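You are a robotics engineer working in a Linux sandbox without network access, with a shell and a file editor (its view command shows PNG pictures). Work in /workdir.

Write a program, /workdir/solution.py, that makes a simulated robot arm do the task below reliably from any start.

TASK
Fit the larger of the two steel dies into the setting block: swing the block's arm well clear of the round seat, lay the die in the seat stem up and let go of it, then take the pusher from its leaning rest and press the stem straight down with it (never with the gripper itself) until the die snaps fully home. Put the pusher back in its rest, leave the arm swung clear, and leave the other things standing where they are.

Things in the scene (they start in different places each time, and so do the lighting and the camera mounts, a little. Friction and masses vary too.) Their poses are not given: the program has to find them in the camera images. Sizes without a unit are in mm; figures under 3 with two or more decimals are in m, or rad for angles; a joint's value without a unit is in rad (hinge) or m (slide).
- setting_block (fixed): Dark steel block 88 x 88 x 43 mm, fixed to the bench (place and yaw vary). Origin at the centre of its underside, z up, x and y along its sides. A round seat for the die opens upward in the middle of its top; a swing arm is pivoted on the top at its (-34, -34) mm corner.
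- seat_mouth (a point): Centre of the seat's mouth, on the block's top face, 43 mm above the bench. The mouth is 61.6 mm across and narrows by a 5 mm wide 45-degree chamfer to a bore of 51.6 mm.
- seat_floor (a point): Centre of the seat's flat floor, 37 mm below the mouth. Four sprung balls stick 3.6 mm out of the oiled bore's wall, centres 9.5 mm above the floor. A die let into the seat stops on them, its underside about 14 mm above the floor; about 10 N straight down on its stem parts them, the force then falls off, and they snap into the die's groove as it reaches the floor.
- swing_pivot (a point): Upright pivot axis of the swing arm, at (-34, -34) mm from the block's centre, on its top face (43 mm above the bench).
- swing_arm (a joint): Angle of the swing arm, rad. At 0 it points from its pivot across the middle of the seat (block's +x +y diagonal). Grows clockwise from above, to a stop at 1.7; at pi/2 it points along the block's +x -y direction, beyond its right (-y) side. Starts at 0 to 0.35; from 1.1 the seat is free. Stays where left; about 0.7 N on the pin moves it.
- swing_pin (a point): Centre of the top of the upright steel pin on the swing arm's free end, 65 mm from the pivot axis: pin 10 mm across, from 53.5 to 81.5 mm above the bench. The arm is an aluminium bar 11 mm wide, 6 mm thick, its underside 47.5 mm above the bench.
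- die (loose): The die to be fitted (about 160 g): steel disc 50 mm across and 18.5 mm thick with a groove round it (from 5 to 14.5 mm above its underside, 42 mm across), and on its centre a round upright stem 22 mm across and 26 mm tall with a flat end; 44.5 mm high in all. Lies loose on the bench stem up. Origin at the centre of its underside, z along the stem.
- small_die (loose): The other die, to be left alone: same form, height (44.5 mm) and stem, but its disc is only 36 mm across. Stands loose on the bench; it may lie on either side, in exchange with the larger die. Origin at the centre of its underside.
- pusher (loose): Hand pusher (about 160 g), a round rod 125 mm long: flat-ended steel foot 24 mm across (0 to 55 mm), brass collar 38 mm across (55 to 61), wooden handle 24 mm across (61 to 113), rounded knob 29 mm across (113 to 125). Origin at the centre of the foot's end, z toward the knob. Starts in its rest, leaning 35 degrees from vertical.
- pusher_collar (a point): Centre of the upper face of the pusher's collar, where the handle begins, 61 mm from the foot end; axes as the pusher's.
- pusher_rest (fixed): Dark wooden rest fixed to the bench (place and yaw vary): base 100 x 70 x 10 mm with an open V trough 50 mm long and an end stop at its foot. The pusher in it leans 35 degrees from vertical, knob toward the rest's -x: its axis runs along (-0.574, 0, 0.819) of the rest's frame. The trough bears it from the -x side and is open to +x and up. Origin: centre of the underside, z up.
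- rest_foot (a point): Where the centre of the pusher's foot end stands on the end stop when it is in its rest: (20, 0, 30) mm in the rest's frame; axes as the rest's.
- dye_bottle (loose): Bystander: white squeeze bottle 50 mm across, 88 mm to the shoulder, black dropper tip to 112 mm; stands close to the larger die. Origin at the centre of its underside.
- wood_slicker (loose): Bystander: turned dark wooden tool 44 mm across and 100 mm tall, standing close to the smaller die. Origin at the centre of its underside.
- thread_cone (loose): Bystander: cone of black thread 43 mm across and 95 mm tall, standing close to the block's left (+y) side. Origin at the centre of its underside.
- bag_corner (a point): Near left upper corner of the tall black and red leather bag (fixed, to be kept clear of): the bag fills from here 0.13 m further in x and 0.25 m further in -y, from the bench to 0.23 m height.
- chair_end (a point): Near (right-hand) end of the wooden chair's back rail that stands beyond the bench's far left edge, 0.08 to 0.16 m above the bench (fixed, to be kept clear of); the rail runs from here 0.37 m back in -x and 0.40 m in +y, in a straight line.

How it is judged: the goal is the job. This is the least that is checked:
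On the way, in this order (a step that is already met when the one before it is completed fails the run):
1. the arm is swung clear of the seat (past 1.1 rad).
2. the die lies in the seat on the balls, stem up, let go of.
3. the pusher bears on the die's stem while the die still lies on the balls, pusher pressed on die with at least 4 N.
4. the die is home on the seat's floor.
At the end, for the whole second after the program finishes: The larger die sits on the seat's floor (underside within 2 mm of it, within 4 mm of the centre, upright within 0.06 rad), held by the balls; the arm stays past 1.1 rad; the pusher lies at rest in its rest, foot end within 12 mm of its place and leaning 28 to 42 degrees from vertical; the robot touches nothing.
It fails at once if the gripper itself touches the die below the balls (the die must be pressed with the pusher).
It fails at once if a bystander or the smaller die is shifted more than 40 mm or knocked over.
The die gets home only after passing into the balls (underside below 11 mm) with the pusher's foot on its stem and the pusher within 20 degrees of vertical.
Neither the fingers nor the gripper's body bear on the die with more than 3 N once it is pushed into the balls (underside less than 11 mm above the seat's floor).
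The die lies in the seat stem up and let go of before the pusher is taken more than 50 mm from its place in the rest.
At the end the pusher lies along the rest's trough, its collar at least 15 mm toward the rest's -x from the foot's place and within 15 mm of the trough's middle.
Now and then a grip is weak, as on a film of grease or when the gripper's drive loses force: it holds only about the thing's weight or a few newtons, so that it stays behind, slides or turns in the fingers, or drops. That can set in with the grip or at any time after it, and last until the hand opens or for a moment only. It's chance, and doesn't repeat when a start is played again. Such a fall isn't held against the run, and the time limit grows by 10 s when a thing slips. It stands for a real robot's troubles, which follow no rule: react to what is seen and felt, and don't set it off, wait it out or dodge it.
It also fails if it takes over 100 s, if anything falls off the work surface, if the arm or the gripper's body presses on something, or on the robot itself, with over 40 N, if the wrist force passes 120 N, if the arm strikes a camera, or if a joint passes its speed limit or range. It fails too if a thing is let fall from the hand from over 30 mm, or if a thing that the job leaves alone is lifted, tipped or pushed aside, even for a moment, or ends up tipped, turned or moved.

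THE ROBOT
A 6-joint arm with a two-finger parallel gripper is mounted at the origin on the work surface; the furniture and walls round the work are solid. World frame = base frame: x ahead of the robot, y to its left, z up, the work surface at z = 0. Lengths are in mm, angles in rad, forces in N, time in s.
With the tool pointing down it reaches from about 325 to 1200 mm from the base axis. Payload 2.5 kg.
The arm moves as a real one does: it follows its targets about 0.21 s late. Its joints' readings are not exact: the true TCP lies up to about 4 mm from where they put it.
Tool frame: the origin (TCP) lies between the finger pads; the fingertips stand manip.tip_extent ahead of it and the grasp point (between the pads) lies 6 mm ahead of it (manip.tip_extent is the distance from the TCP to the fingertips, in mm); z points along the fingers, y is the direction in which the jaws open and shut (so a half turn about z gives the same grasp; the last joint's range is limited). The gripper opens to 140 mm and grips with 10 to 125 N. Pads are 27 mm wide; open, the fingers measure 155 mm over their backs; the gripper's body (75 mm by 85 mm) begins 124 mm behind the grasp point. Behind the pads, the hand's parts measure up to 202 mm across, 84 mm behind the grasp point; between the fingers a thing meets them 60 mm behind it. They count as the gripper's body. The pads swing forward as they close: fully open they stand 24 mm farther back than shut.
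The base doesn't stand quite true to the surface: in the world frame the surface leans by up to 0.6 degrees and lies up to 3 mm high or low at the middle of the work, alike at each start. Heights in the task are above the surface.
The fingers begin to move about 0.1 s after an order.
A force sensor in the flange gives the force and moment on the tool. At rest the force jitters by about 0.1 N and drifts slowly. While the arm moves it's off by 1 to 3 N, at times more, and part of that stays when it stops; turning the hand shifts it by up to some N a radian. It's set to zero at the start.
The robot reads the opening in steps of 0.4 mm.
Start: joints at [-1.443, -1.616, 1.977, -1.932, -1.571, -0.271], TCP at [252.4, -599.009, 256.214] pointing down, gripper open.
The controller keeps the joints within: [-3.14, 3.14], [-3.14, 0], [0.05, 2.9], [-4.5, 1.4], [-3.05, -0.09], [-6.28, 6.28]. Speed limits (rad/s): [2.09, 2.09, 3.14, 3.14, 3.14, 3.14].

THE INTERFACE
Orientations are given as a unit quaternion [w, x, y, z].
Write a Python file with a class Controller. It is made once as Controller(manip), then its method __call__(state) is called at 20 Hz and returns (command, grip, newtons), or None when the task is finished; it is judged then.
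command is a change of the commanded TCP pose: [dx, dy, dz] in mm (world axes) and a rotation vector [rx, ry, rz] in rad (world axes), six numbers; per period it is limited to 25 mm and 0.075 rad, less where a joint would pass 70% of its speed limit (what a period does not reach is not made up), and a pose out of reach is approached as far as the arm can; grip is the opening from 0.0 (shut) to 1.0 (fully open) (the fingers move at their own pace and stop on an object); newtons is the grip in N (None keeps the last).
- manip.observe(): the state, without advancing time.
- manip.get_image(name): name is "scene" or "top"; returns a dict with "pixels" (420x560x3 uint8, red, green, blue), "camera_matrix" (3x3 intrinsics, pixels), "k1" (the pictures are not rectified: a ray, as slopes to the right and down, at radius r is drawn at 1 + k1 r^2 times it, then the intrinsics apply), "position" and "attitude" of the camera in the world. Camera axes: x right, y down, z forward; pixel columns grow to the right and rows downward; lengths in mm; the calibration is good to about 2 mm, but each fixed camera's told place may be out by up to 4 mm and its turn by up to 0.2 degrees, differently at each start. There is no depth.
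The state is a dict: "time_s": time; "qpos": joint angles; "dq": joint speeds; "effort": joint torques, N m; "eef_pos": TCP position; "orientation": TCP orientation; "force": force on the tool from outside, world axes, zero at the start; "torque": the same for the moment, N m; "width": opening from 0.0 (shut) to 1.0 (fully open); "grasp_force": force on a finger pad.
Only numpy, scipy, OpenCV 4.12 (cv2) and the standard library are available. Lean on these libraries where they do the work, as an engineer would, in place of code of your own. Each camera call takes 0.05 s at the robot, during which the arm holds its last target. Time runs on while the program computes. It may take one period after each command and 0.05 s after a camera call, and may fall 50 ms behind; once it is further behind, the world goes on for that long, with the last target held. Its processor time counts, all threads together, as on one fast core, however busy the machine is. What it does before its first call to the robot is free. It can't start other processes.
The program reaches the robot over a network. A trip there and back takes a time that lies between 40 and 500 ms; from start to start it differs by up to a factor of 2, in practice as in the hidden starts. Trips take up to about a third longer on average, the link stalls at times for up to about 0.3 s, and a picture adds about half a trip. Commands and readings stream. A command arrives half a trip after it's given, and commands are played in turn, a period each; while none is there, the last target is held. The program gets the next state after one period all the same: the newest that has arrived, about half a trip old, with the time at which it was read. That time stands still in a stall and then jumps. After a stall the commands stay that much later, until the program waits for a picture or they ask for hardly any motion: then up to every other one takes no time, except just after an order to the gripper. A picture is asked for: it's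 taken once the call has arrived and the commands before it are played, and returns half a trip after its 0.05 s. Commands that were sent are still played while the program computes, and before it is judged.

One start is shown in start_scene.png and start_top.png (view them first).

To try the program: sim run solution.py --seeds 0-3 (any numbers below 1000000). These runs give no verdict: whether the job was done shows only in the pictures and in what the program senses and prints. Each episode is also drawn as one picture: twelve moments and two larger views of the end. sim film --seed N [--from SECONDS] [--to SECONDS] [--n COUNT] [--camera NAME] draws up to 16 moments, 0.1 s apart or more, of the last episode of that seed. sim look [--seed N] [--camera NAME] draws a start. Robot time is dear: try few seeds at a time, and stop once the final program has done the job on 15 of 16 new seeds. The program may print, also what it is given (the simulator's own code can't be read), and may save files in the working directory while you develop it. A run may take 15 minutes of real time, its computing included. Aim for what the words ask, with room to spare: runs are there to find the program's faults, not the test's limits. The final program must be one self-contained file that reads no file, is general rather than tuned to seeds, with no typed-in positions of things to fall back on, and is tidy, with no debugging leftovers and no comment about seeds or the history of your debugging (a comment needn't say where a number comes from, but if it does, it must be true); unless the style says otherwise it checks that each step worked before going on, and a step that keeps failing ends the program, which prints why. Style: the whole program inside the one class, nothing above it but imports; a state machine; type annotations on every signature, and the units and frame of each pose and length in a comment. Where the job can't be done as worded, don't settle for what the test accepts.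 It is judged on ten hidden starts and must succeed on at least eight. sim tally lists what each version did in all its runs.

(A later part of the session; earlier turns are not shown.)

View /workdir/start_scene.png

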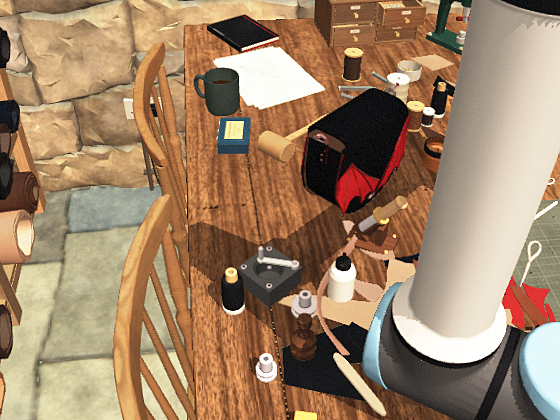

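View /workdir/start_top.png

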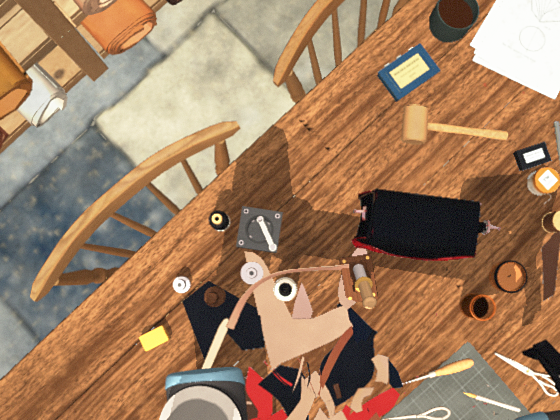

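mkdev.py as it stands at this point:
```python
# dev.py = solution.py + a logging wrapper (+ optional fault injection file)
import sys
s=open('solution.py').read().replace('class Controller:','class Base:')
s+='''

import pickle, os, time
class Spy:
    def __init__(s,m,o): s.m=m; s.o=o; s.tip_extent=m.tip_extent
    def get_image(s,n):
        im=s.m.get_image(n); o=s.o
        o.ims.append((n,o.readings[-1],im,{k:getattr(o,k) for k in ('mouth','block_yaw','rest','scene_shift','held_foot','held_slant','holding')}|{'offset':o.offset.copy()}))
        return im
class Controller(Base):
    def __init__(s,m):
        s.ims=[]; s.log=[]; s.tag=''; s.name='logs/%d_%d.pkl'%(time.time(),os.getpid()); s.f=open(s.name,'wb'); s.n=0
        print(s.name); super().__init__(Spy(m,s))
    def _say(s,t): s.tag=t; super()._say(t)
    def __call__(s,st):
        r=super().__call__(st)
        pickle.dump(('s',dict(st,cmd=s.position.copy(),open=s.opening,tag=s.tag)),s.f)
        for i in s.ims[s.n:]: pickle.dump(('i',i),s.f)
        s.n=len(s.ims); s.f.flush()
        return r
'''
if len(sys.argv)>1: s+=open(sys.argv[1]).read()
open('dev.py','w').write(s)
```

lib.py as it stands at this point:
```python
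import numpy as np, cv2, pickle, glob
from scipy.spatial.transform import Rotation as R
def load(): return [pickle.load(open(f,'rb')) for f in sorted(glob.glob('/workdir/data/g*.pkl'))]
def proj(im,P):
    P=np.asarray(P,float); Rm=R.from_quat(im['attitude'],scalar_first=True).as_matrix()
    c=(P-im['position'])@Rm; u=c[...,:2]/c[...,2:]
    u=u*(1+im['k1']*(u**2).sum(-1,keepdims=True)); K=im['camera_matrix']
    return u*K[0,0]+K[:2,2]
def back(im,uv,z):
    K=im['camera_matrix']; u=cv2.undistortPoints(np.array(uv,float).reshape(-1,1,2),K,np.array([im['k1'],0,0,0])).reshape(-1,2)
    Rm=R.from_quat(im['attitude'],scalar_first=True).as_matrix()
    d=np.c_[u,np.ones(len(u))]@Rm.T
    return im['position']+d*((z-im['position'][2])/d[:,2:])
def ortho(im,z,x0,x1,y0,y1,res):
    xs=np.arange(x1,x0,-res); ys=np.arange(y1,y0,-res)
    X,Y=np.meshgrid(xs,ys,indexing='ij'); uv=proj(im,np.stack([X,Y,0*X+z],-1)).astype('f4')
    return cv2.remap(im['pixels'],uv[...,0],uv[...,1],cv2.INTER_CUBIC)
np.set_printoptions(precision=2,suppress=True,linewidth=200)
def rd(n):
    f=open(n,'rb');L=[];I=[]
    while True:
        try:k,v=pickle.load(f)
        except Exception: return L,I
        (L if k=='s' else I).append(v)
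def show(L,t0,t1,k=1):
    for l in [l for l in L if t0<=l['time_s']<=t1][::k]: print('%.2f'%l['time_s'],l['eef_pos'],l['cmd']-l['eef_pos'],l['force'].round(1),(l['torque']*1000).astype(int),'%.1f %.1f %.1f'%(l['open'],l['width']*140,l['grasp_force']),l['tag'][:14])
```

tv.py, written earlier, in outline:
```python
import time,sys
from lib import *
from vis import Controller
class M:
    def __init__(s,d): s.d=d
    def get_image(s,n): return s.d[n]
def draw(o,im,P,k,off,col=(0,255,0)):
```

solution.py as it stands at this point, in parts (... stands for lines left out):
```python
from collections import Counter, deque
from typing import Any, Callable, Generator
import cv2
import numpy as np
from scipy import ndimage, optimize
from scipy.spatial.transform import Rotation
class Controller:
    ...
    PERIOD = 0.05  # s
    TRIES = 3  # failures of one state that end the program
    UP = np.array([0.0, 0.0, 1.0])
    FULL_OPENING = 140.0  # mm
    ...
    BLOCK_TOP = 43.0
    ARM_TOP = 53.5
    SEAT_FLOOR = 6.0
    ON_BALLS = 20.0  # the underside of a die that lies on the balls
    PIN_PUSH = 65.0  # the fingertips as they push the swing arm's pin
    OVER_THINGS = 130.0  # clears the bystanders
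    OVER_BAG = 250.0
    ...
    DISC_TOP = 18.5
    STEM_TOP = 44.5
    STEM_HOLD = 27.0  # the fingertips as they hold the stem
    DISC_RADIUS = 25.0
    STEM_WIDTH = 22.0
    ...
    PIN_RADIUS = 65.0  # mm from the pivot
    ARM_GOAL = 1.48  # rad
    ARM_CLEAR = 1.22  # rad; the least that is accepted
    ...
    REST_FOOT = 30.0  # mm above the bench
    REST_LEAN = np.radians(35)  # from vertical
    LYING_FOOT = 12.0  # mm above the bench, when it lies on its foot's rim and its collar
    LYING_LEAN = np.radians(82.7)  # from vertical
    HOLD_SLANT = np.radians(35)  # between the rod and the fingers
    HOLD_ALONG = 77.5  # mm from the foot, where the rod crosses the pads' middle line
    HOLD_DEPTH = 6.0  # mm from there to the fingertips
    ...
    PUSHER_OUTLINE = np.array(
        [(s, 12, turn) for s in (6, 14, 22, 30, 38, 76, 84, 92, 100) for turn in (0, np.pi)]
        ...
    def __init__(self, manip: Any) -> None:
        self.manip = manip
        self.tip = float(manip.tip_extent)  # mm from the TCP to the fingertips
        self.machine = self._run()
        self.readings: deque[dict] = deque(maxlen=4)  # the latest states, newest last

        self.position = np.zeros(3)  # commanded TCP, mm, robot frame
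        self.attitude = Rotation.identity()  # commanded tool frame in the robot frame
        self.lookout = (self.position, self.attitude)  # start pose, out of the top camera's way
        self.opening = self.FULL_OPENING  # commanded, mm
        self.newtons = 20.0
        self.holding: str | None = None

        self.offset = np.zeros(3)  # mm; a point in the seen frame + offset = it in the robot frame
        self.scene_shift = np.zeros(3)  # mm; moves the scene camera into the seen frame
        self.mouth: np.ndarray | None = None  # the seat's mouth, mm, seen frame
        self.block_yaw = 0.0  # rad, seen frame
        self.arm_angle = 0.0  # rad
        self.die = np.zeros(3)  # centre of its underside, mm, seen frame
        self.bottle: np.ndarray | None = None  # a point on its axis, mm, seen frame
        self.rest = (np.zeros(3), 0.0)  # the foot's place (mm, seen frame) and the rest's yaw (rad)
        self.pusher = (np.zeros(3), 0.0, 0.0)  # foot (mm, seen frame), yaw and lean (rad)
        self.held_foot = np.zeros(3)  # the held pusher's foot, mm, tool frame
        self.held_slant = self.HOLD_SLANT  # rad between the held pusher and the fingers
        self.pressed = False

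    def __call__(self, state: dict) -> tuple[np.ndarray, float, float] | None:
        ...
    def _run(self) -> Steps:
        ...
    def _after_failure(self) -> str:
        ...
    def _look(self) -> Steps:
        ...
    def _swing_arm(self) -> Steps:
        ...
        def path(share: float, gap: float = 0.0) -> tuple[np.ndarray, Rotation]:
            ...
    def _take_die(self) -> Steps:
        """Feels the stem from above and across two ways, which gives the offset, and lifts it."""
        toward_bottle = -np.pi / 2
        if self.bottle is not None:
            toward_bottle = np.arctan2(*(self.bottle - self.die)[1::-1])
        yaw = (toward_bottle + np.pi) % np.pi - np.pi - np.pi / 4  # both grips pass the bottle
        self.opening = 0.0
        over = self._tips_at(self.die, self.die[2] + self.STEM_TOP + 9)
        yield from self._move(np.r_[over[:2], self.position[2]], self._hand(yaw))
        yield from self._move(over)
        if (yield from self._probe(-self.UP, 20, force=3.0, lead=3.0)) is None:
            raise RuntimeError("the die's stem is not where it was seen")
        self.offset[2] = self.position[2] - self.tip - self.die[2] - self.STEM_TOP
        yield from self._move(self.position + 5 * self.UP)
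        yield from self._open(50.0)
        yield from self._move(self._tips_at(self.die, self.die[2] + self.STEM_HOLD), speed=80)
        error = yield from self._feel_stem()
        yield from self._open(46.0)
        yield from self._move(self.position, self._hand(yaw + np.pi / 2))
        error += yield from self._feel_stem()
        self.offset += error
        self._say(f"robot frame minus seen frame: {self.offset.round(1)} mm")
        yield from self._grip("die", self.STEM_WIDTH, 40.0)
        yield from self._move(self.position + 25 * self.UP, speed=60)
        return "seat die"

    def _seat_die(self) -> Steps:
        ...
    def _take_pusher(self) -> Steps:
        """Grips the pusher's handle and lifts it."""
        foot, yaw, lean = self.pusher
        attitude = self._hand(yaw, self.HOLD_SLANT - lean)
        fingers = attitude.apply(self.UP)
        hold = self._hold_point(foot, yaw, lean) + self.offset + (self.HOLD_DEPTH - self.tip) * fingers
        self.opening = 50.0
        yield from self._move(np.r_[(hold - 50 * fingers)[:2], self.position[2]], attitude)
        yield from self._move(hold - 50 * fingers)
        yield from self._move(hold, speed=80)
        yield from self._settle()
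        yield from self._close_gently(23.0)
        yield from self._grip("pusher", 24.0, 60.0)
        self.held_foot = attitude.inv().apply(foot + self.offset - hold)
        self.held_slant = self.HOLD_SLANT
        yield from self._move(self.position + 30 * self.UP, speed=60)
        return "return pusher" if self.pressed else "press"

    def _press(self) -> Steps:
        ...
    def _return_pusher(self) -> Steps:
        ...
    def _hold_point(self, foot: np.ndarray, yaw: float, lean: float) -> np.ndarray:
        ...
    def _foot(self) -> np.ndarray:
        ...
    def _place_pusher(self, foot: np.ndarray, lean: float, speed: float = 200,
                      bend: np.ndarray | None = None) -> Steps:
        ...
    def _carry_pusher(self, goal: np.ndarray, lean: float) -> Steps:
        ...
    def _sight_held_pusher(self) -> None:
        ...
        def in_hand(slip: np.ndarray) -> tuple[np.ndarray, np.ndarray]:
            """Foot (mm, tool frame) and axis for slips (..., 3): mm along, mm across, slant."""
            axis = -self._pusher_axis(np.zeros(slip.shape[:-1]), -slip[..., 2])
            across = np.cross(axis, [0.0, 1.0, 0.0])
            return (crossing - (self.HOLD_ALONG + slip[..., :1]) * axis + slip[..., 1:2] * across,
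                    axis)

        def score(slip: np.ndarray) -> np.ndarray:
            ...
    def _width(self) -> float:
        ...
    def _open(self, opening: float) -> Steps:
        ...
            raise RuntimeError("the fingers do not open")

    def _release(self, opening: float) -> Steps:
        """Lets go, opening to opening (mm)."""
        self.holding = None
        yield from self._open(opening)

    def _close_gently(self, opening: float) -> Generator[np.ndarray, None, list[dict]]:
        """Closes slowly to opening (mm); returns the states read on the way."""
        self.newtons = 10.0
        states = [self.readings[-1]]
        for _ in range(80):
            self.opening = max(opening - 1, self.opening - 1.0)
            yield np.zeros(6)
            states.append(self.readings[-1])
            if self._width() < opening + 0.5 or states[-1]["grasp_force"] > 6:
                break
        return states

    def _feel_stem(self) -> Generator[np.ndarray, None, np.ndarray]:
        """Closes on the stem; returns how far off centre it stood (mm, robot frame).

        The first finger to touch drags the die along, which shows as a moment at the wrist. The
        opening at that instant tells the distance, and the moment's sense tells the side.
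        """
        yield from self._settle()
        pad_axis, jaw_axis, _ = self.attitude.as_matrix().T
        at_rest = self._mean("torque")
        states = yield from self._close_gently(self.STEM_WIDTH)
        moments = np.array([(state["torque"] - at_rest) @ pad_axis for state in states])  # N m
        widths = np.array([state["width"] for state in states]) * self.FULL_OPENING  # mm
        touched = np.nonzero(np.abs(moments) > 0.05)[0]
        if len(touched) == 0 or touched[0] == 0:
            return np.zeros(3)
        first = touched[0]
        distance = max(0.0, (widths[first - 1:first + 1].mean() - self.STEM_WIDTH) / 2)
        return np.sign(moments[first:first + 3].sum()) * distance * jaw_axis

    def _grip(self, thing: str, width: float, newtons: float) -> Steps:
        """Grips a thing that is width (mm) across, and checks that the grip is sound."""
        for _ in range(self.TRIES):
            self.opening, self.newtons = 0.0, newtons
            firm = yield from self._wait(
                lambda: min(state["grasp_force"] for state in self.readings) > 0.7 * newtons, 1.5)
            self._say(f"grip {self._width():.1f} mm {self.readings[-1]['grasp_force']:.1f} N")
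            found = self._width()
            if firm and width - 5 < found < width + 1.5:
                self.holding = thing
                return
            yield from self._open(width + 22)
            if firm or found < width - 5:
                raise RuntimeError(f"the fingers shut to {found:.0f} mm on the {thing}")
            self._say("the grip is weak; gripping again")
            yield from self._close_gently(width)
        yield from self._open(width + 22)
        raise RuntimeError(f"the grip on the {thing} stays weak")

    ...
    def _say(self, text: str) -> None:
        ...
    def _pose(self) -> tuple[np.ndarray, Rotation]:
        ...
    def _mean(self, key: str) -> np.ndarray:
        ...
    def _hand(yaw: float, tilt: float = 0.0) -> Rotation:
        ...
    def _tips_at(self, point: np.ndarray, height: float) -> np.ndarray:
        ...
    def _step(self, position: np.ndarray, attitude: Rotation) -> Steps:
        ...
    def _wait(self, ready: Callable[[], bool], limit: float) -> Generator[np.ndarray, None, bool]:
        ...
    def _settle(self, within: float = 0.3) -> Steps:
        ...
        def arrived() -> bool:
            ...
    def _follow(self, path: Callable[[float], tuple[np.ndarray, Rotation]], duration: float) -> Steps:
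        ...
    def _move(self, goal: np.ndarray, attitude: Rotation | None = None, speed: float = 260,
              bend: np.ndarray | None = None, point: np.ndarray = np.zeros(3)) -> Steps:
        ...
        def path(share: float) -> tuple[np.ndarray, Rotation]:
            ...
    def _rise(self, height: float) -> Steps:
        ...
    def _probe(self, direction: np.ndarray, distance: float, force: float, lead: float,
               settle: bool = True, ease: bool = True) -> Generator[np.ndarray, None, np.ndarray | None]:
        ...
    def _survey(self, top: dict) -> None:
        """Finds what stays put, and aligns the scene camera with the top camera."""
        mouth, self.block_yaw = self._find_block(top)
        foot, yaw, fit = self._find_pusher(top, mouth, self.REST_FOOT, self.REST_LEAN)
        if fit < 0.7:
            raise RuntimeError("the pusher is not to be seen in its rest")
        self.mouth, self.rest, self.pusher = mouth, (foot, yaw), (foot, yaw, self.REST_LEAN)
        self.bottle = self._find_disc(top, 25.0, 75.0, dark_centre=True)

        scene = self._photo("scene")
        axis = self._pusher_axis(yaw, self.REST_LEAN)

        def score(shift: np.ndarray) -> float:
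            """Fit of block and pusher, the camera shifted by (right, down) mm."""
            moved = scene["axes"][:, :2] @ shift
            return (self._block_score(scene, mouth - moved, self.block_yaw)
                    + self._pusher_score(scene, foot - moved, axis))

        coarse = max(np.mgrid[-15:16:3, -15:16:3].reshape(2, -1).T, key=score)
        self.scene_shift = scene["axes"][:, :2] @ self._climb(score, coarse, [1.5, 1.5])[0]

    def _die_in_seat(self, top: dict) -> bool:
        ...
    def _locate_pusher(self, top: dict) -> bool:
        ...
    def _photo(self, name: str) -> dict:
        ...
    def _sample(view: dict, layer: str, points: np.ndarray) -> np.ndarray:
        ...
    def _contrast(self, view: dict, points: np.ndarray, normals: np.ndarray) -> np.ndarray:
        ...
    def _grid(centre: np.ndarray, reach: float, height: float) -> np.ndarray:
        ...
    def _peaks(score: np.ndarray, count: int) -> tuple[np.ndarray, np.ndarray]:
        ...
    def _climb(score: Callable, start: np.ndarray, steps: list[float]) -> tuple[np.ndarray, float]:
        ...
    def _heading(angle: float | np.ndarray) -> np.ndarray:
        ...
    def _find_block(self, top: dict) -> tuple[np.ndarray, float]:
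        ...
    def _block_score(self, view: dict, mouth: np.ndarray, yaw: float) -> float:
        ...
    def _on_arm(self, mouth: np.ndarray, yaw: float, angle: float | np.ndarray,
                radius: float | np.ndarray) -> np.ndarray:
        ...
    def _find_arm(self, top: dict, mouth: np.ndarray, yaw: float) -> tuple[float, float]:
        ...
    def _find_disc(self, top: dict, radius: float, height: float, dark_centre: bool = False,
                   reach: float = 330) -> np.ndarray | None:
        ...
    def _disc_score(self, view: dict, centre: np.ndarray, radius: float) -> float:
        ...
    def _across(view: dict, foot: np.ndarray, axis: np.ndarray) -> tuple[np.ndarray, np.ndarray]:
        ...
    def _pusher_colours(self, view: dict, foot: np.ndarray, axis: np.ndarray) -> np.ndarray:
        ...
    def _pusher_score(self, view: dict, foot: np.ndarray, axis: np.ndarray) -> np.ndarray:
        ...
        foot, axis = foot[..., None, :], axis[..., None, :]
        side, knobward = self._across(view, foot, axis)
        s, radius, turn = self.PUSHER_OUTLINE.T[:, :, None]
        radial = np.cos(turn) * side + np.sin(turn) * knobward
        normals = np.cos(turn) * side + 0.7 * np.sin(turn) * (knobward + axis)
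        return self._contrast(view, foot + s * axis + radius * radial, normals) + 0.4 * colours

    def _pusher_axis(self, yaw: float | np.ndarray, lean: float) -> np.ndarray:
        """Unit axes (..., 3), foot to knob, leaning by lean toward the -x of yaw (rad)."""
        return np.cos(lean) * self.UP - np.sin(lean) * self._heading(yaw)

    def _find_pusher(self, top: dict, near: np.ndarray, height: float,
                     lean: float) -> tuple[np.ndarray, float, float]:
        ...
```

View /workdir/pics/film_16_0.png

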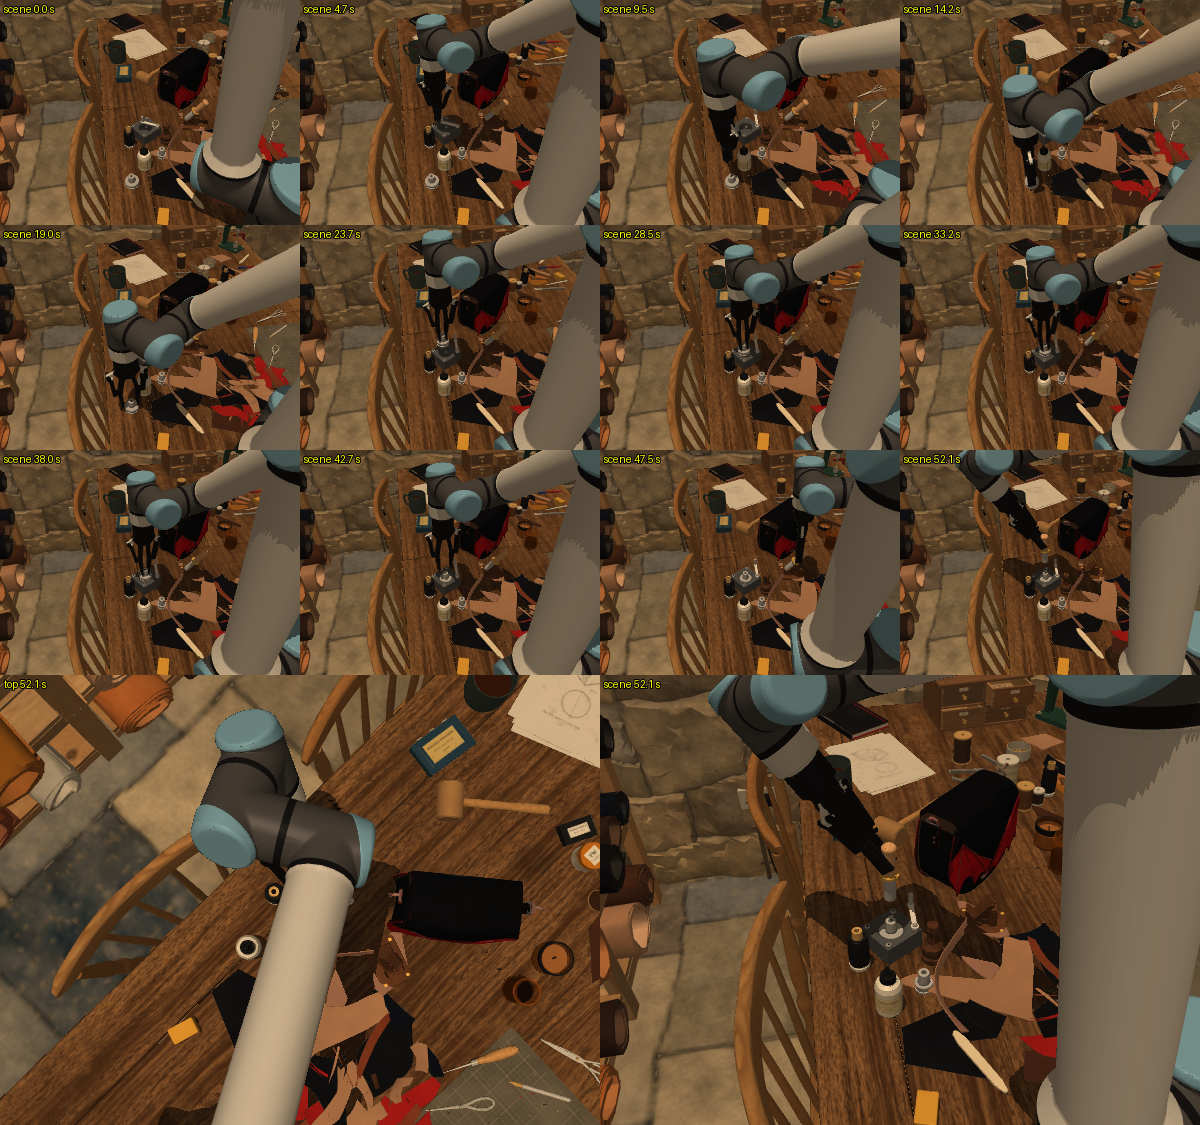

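```bash
cd /workdir; python3 - <<'E'
s=open('solution.py').read()
a=s.index("    def _close_gently"); b=s.index("    def _grip(")
s=s[:a]+'''    def _close_gently(self, width: float) -> Steps:
        """Closes slowly and lightly on a thing that is width (mm) across."""
        self.newtons = 10.0
        while self.opening > width - 2:
            self.opening -= 2.0
            yield from self._step(self.position, self.attitude)

    def _feel_stem(self, way: np.ndarray) -> Generator[np.ndarray, None, np.ndarray]:
        """Centres the open jaws on the stem; returns how far off centre it stood (mm, robot frame).

        The hand slides along way, the jaws' axis, until the trailing pad drags the die along, which
        shows as a moment at the wrist.
        """
        yield from self._settle()
        start, at_rest = self.position, self._mean("torque")
        gap = (self._width() - self.STEM_WIDTH) / 2  # mm from a pad to a centred stem
        untouched = 0.0  # mm travelled at the last reading without contact
        for _ in range(round(4 / self.PERIOD)):
            reached = (self._pose()[0] - start) @ way
            if (self.readings[-1]["torque"] - at_rest) @ np.cross(self.UP, way) > 0.06:  # N m
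                yield from self._settle(0.5)
                yield from self._move(self.position - gap * way)
                return ((untouched + reached) / 2 - gap) * way
            untouched = reached
            ahead = min((self.position - start) @ way + 0.9, reached + 8, 2 * gap + 4)
            yield from self._step(start + ahead * way, self.attitude)
        raise RuntimeError("the die's stem is not to be felt between the fingers")

'''+s[b:]
s=s.replace('''        error = yield from self._feel_stem()
        yield from self._open(46.0)
        yield from self._move(self.position, self._hand(yaw + np.pi / 2))
        error += yield from self._feel_stem()
        self.offset += error
''','''        self.offset += yield from self._feel_stem(self._heading(toward_bottle - 0.75 * np.pi))
        yield from self._move(self.position, self._hand(yaw + np.pi / 2))
        self.offset += yield from self._feel_stem(self._heading(toward_bottle + 0.75 * np.pi))
''').replace('''        yield from self._grip("die"''','''        yield from self._close_gently(self.STEM_WIDTH)
        yield from self._grip("die"''').replace("self._close_gently(23.0)","self._close_gently(24.0)")
s=s.replace("yaw: float | np.ndarray, lean: float) ->","yaw: float | np.ndarray, lean: float | np.ndarray) ->").replace("        return np.cos(lean) * self.UP - np.sin(lean) * self._heading(yaw)","        lean = np.asarray(lean)[..., None]\n        return np.cos(lean) * self.UP - np.sin(lean) * self._heading(yaw)")
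s=s.replace("axis = -self._pusher_axis(np.zeros(slip.shape[:-1]), -slip[..., 2])","axis = -self._pusher_axis(0.0, -slip[..., 2])")
open('solution.py','w').write(s)
E
python3 - <<'E'
import numpy as np
from solution import Controller as C
class M: tip_extent=25
c=C(M())
for yaw in (0.4,):
  at=c._hand(yaw,0); ax=c._pusher_axis(yaw,c.REST_LEAN); print(at.inv().apply(ax), -c._pusher_axis(0.0,-c.HOLD_SLANT), c._hand(yaw,c.HOLD_SLANT).apply(at.inv().apply(ax)))
E
python3 mkdev.py; sim run dev.py --seeds 0-1
```

```text
[-5.73576436e-01  1.52726750e-16 -8.19152044e-01] [-0.57357644 -0.         -0.81915204] [ 4.30494856e-18 -6.39523604e-17  1.00000000e+00]
seed 0: ran (57.34 s, 0.78 s of it while the program computed)
  peaks (forces smoothed over 0.04 s; joint_speed as a share of its limit): {'wrist_N': 48.76, 'joint_speed': 0.57}
  printed:
    logs/1799217493_1373.pkl
      0.0 s  look
      0.0 s  swing arm
      8.9 s  the swing arm stands at 1.38 rad
      8.9 s  take die
     20.0 s  robot frame minus seen frame: [-2.3 -2.3 -2. ] mm
     21.2 s  grip 19.0 mm 39.4 N
     21.6 s  seat die
     26.9 s  giving way to the chamfer by [-1.2 -0.2  0. ] mm
     31.8 s  the die stops -0.9 mm off the balls' height
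     35.0 s  take pusher
     38.2 s  grip 20.5 mm 59.1 N
     38.7 s  press
     41.2 s  in hand [ 2.62 -3.    0.63] fit 0.74 foot moved [0.6 0.  2.8]
     45.4 s  met the stem 66.2 mm and stopped 52.3 mm above the bench
     45.8 s  return pusher
     48.2 s  in hand [ 1.42 -1.44  0.63] fit 0.85 foot moved [0.8 0.  1.2]
     51.5 s  letting go [-0.3 -0.   1.1] mm from the foot's place
     52.4 s  look
     55.5 s  pusher [-0.1  0.   0. ] 0.00 fit 1.05
     55.5 s  done: the die is home, the arm clear and the pusher in its rest
seed 1: ran (58.64 s, 0.34 s of it while the program computed)
  peaks (forces smoothed over 0.04 s; joint_speed as a share of its limit): {'wrist_N': 43.26, 'joint_speed': 0.6}
  printed:
    logs/1799217493_1372.pkl
      0.0 s  look
      0.0 s  swing arm
      8.6 s  the swing arm stands at 1.32 rad
      8.6 s  take die
     20.7 s  robot frame minus seen frame: [ 2.8 -6.7 -3.1] mm
     21.9 s  grip 19.0 mm 39.4 N
     22.3 s  seat die
     27.0 s  giving way to the chamfer by [-1.2 -0.2  0. ] mm
     31.4 s  the die stops 0.5 mm off the balls' height
     34.6 s  take pusher
     37.9 s  grip 20.5 mm 59.1 N
     38.4 s  press
     41.4 s  in hand [ 4.56 -3.26  0.62] fit 0.62 foot moved [0.9 0.  5. ]
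     41.4 s  the pusher's foot has slipped 5 mm
     46.3 s  met the stem 62.5 mm and stopped 48.7 mm above the bench
     46.6 s  return pusher
     49.6 s  in hand [ 2.67 -2.06  0.63] fit 0.74 foot moved [ 0.4  0.  -2.6]
     52.8 s  letting go [-0.3  0.   0.9] mm from the foot's place
     53.7 s  look
     56.9 s  pusher [ 0.1 -0.9  0. ] -0.02 fit 0.92
     56.9 s  done: the die is home, the arm clear and the pusher in its rest
seed 0 drawn, picture: /workdir/pics/film_18_0.png
seed 1 drawn, picture: /workdir/pics/film_18_1.png
2 run
```

```bash
cd /workdir; cat > plot.py <<'E'
from lib import *
import sys
from tv import draw,circ
def plot(L,t0,t1,W=1500):
    L=[l for l in L if t0<=l['time_s']<=t1]; t=np.array([l['time_s'] for l in L]); rows=[]
    for name,Y in (('z',np.array([[l['eef_pos'][2]] for l in L])),('F',np.array([l['force']-L[0]['force'] for l in L])),('T',np.array([l['torque']-L[0]['torque'] for l in L])),('w,gf',np.array([[l['width']*140,l['grasp_force']] for l in L]))):
        o=np.full((170,W,3),255,'u1'); lo,hi=Y.min(),Y.max()+1e-6
        for s in range(int(t0)+1,int(t1)+1): x=int((s-t0)/(t1-t0)*W); cv2.line(o,(x,0),(x,170),(220,220,220)); cv2.putText(o,str(s),(x,168),0,.35,(0,0,0))
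        for k in range(Y.shape[1]): cv2.polylines(o,[np.c_[(t-t0)/(t1-t0)*W,160-(Y[:,k]-lo)/(hi-lo)*150].astype('i4')],False,[(0,0,255),(0,160,0),(255,0,0)][k])
        cv2.putText(o,f'{name} {lo:.2f}..{hi:.2f}',(5,14),0,.5,(0,0,0)); rows.append(o)
    return np.vstack(rows)
E
python3 -c "
from plot import *
T=[]
for n in ('logs/1799217493_1373.pkl','logs/1799217493_1372.pkl'):
  L,I=rd(n)
  T.append(np.hstack([plot(L,14.3,21.5,650),plot(L,25,32,550),plot(L,42.5,47,600)]))
  row=[]
  for nm,st,im,c in I:
    if nm=='scene' and c['holding']:
      im=dict(im); im['position']=im['position']+c['scene_shift']; at=R.from_quat(st['orientation'],scalar_first=True)
      f=st['eef_pos']+at.apply(c['held_foot'])-c['offset']; ax=at.apply([-np.sin(c['held_slant']),0,-np.cos(c['held_slant'])])
      u=proj(im,f+50*ax).astype(int); off=u-[60,50]; o=cv2.resize(im['pixels'][off[1]:off[1]+100,off[0]:off[0]+120,::-1],None,fx=3.75,fy=3.75,interpolation=cv2.INTER_CUBIC)
      for P in (circ(f,12,ax),circ(f+61*ax,19,ax),circ(f+119*ax,14.5,ax)): draw(o,im,P,3.75,off,(0,255,0))
      row.append(o); print(c['scene_shift'])
  T.append(row)
cv2.imwrite('t.png',np.vstack([T[0],T[2],np.hstack(T[1]+T[3])]))
L,I=rd('logs/1799217493_1372.pkl'); show(L,15.2,16.6); show(L,26.8,27.6)
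"
```

View /workdir/t.png

View /workdir/pics/film_18_1.png

```text
[7.84 1.7  3.7 ]
[7.84 1.7  3.7 ]
[-2.15 -1.11 -0.54]
[-2.15 -1.11 -0.54]
15.23 [418.63 -49.68  48.88] [-3.79  3.64 -0.02] [-8.3 -0.3  0.6] [-24  35 -69] 50.0 50.2 0.0 take die
15.28 [418.47 -49.5   48.88] [-4.28  4.08 -0.02] [-8.4 -0.1 -0. ] [-23  24 -68] 50.0 50.2 0.0 take die
15.32 [418.16 -49.23  48.88] [-4.62  4.44 -0.02] [-7.7 -0.6 -0.1] [-18  33 -64] 50.0 50.2 0.0 take die
15.38 [417.73 -48.83  48.89] [-4.84  4.66 -0.03] [-7.5 -1.   0.2] [-21  44 -44] 50.0 50.2 0.0 take die
15.43 [417.22 -48.33  48.87] [-4.97  4.79 -0.01] [-7.3 -0.9  0.6] [-22  37 -51] 50.0 50.2 0.0 take die
15.47 [416.77 -47.9   48.88] [-5.17  4.99 -0.02] [-7.6 -1.   0.1] [-21  27 -57] 50.0 50.2 0.0 take die
15.53 [415.99 -47.15  48.87] [-5.04  4.86 -0.02] [-7.8 -0.4 -0.2] [-10  27 -50] 50.0 50.2 0.0 take die
15.53 [415.99 -47.15  48.87] [-5.68  5.49 -0.02] [-7.8 -0.4 -0.2] [-10  27 -50] 50.0 50.2 0.0 take die
15.63 [414.77 -45.96  48.89] [-5.12  4.92 -0.03] [-8.  -1.  -0.6] [ -5  37 -42] 50.0 50.2 0.0 take die
15.68 [414.22 -45.44  48.87] [-5.21  5.02 -0.01] [-8.  -0.6  0.1] [-13  55 -64] 50.0 50.2 0.0 take die
15.72 [413.63 -44.89  48.86] [-5.27  5.1  -0.  ] [-7.9 -0.7 -0.2] [ -1  44 -57] 50.0 50.2 0.0 take die
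15.77 [413.19 -44.45  48.86] [-4.83  4.66 -0.  ] [-6.9 -0.6 -0.6] [-216 -179  -64] 50.0 50.2 0.4 take die
15.82 [412.61 -43.87  48.9 ] [-4.25  4.08 -0.04] [-7.7 -0.2 -0.6] [-34   2 -54] 50.0 50.2 0.1 take die
15.88 [411.94 -43.23  48.87] [-3.57  3.44 -0.01] [-7.8 -0.9 -0.2] [-115  -64  -63] 50.0 50.2 0.2 take die
15.92 [411.56 -42.87  48.89] [-3.19  3.08 -0.03] [-7.5 -0.3 -0.3] [-82 -30 -61] 50.0 50.2 0.1 take die
15.98 [410.76 -42.08  48.9 ] [-2.4   2.29 -0.04] [-7.7 -1.  -0.1] [-94 -42 -54] 50.0 50.2 0.2 take die
16.03 [410.15 -41.5   48.89] [-1.79  1.71 -0.04] [-8.6 -1.2 -0. ] [-79 -17 -49] 50.0 50.2 0.2 take die
16.08 [409.61 -40.98  48.89] [-1.25  1.19 -0.03] [-7.6 -1.4  0. ] [-77 -33 -56] 50.0 50.2 0.2 take die
16.12 [409.28 -40.66  48.91] [-0.92  0.87 -0.05] [-7.6 -1.1  0.1] [-83 -34 -44] 50.0 50.2 0.2 take die
16.18 [408.97 -40.36  48.89] [-0.61  0.57 -0.03] [-7.7 -1.1  0.2] [-84 -36 -53] 50.0 50.2 0.2 take die
16.23 [408.77 -40.16  48.89] [-0.41  0.37 -0.03] [-7.9 -0.8  0.3] [-92 -35 -38] 50.0 50.2 0.2 take die
16.27 [408.64 -40.05  48.89] [ 0.47 -0.46 -0.03] [-7.5 -0.7  0.1] [-88 -42 -59] 50.0 50.2 0.2 take die
16.32 [408.55 -39.96  48.9 ] [ 2.44 -2.36 -0.04] [-7.3 -0.8  0.2] [-77 -49 -58] 50.0 50.2 0.2 take die
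16.38 [408.49 -39.92  48.89] [ 4.94 -4.76 -0.03] [-7.5 -1.1  0.5] [-95 -38 -50] 50.0 50.2 0.2 take die
16.43 [408.45 -39.86  48.88] [ 7.41 -7.17 -0.02] [-7.6 -1.   0.2] [-82 -36 -58] 50.0 50.2 0.2 take die
16.48 [408.44 -39.87  48.9 ] [ 9.3  -8.97 -0.04] [-7.7 -1.   0.2] [-89 -39 -44] 50.0 50.2 0.2 take die
16.52 [408.47 -39.92  48.87] [10.03 -9.65 -0.01] [-8.2 -0.6 -0. ] [ 10  74 -60] 50.0 50.2 0.0 take die
16.58 [408.94 -40.38  48.8 ] [ 9.55 -9.19  0.05] [-8.2 -0.3 -0.1] [ 34  90 -61] 50.0 50.2 0.0 take die
26.80 [560.92 -65.39  88.5 ] [ 0.15 -0.07 -2.4 ] [ 1.8  1.8 -1.1] [ -5 -27  54] 0.0 19.0 39.0 seat die
26.80 [560.92 -65.39  88.5 ] [ 0.15 -0.07 -2.4 ] [ 1.8  1.8 -1.1] [ -5 -27  54] 0.0 19.0 39.0 seat die
26.80 [560.92 -65.39  88.5 ] [ 0.15 -0.07 -2.4 ] [ 1.8  1.8 -1.1] [ -5 -27  54] 0.0 19.0 39.0 seat die
26.98 [560.93 -65.47  87.43] [0.14 0.02 0.3 ] [-1.5  1.9  5.3] [-146 1184   70] 0.0 19.0 39.6 seat die
27.02 [561.   -65.54  87.32] [-0.52 -0.    0.66] [-3.   2.3  8.4] [ -26 1778   78] 0.0 19.0 39.9 giving way to 
27.07 [561.05 -65.59  87.2 ] [-1.16 -0.04  1.04] [-4.5  2.6 11.5] [  48 2323   97] 0.0 19.0 40.1 giving way to 
27.13 [561.11 -65.65  87.08] [-1.22  0.02  1.15] [-5.4  1.6 12.5] [-167 2624   81] 0.0 19.0 40.2 giving way to 
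27.18 [561.12 -65.71  86.95] [-1.24  0.08  1.28] [-5.8  1.2 13.5] [-200 2750   45] 0.0 19.0 40.3 giving way to 
27.23 [560.82 -65.53  86.47] [-0.93 -0.1   1.76] [-0.5  0.3 -1.9] [-708 1074   45] 0.0 19.0 39.2 giving way to 
27.27 [560.68 -65.48  86.41] [-0.79 -0.15  1.83] [ 0.1  0.9 -2.6] [-578  761   41] 0.0 19.0 39.2 giving way to 
27.32 [560.54 -65.49  86.69] [-0.66 -0.14  1.55] [ 1.1  1.5 -2.4] [-388  499   57] 0.0 19.0 39.2 giving way to 
27.38 [560.37 -65.49  87.12] [-0.48 -0.13  1.12] [ 1.8  2.4 -2. ] [-155  180   58] 0.0 19.0 39.2 giving way to 
27.42 [560.29 -65.51  87.36] [-0.4  -0.12  0.87] [ 2.2  2.4 -2.1] [-46  40  56] 0.0 19.0 39.2 giving way to 
27.48 [560.15 -65.51  87.65] [-0.26 -0.12  0.58] [ 2.2  2.6 -1.8] [12 -9 56] 0.0 19.0 39.2 giving way to 
27.52 [560.04 -65.52  87.79] [-0.15 -0.11  0.45] [ 2.1  2.2 -1.9] [  1 -12  42] 0.0 19.0 39.2 giving way to 
27.57 [559.92 -65.53  87.89] [-0.03 -0.1   0.34] [ 2.3  2.5 -2. ] [ -3 -15  58] 0.0 19.0 39.2 giving way to
```

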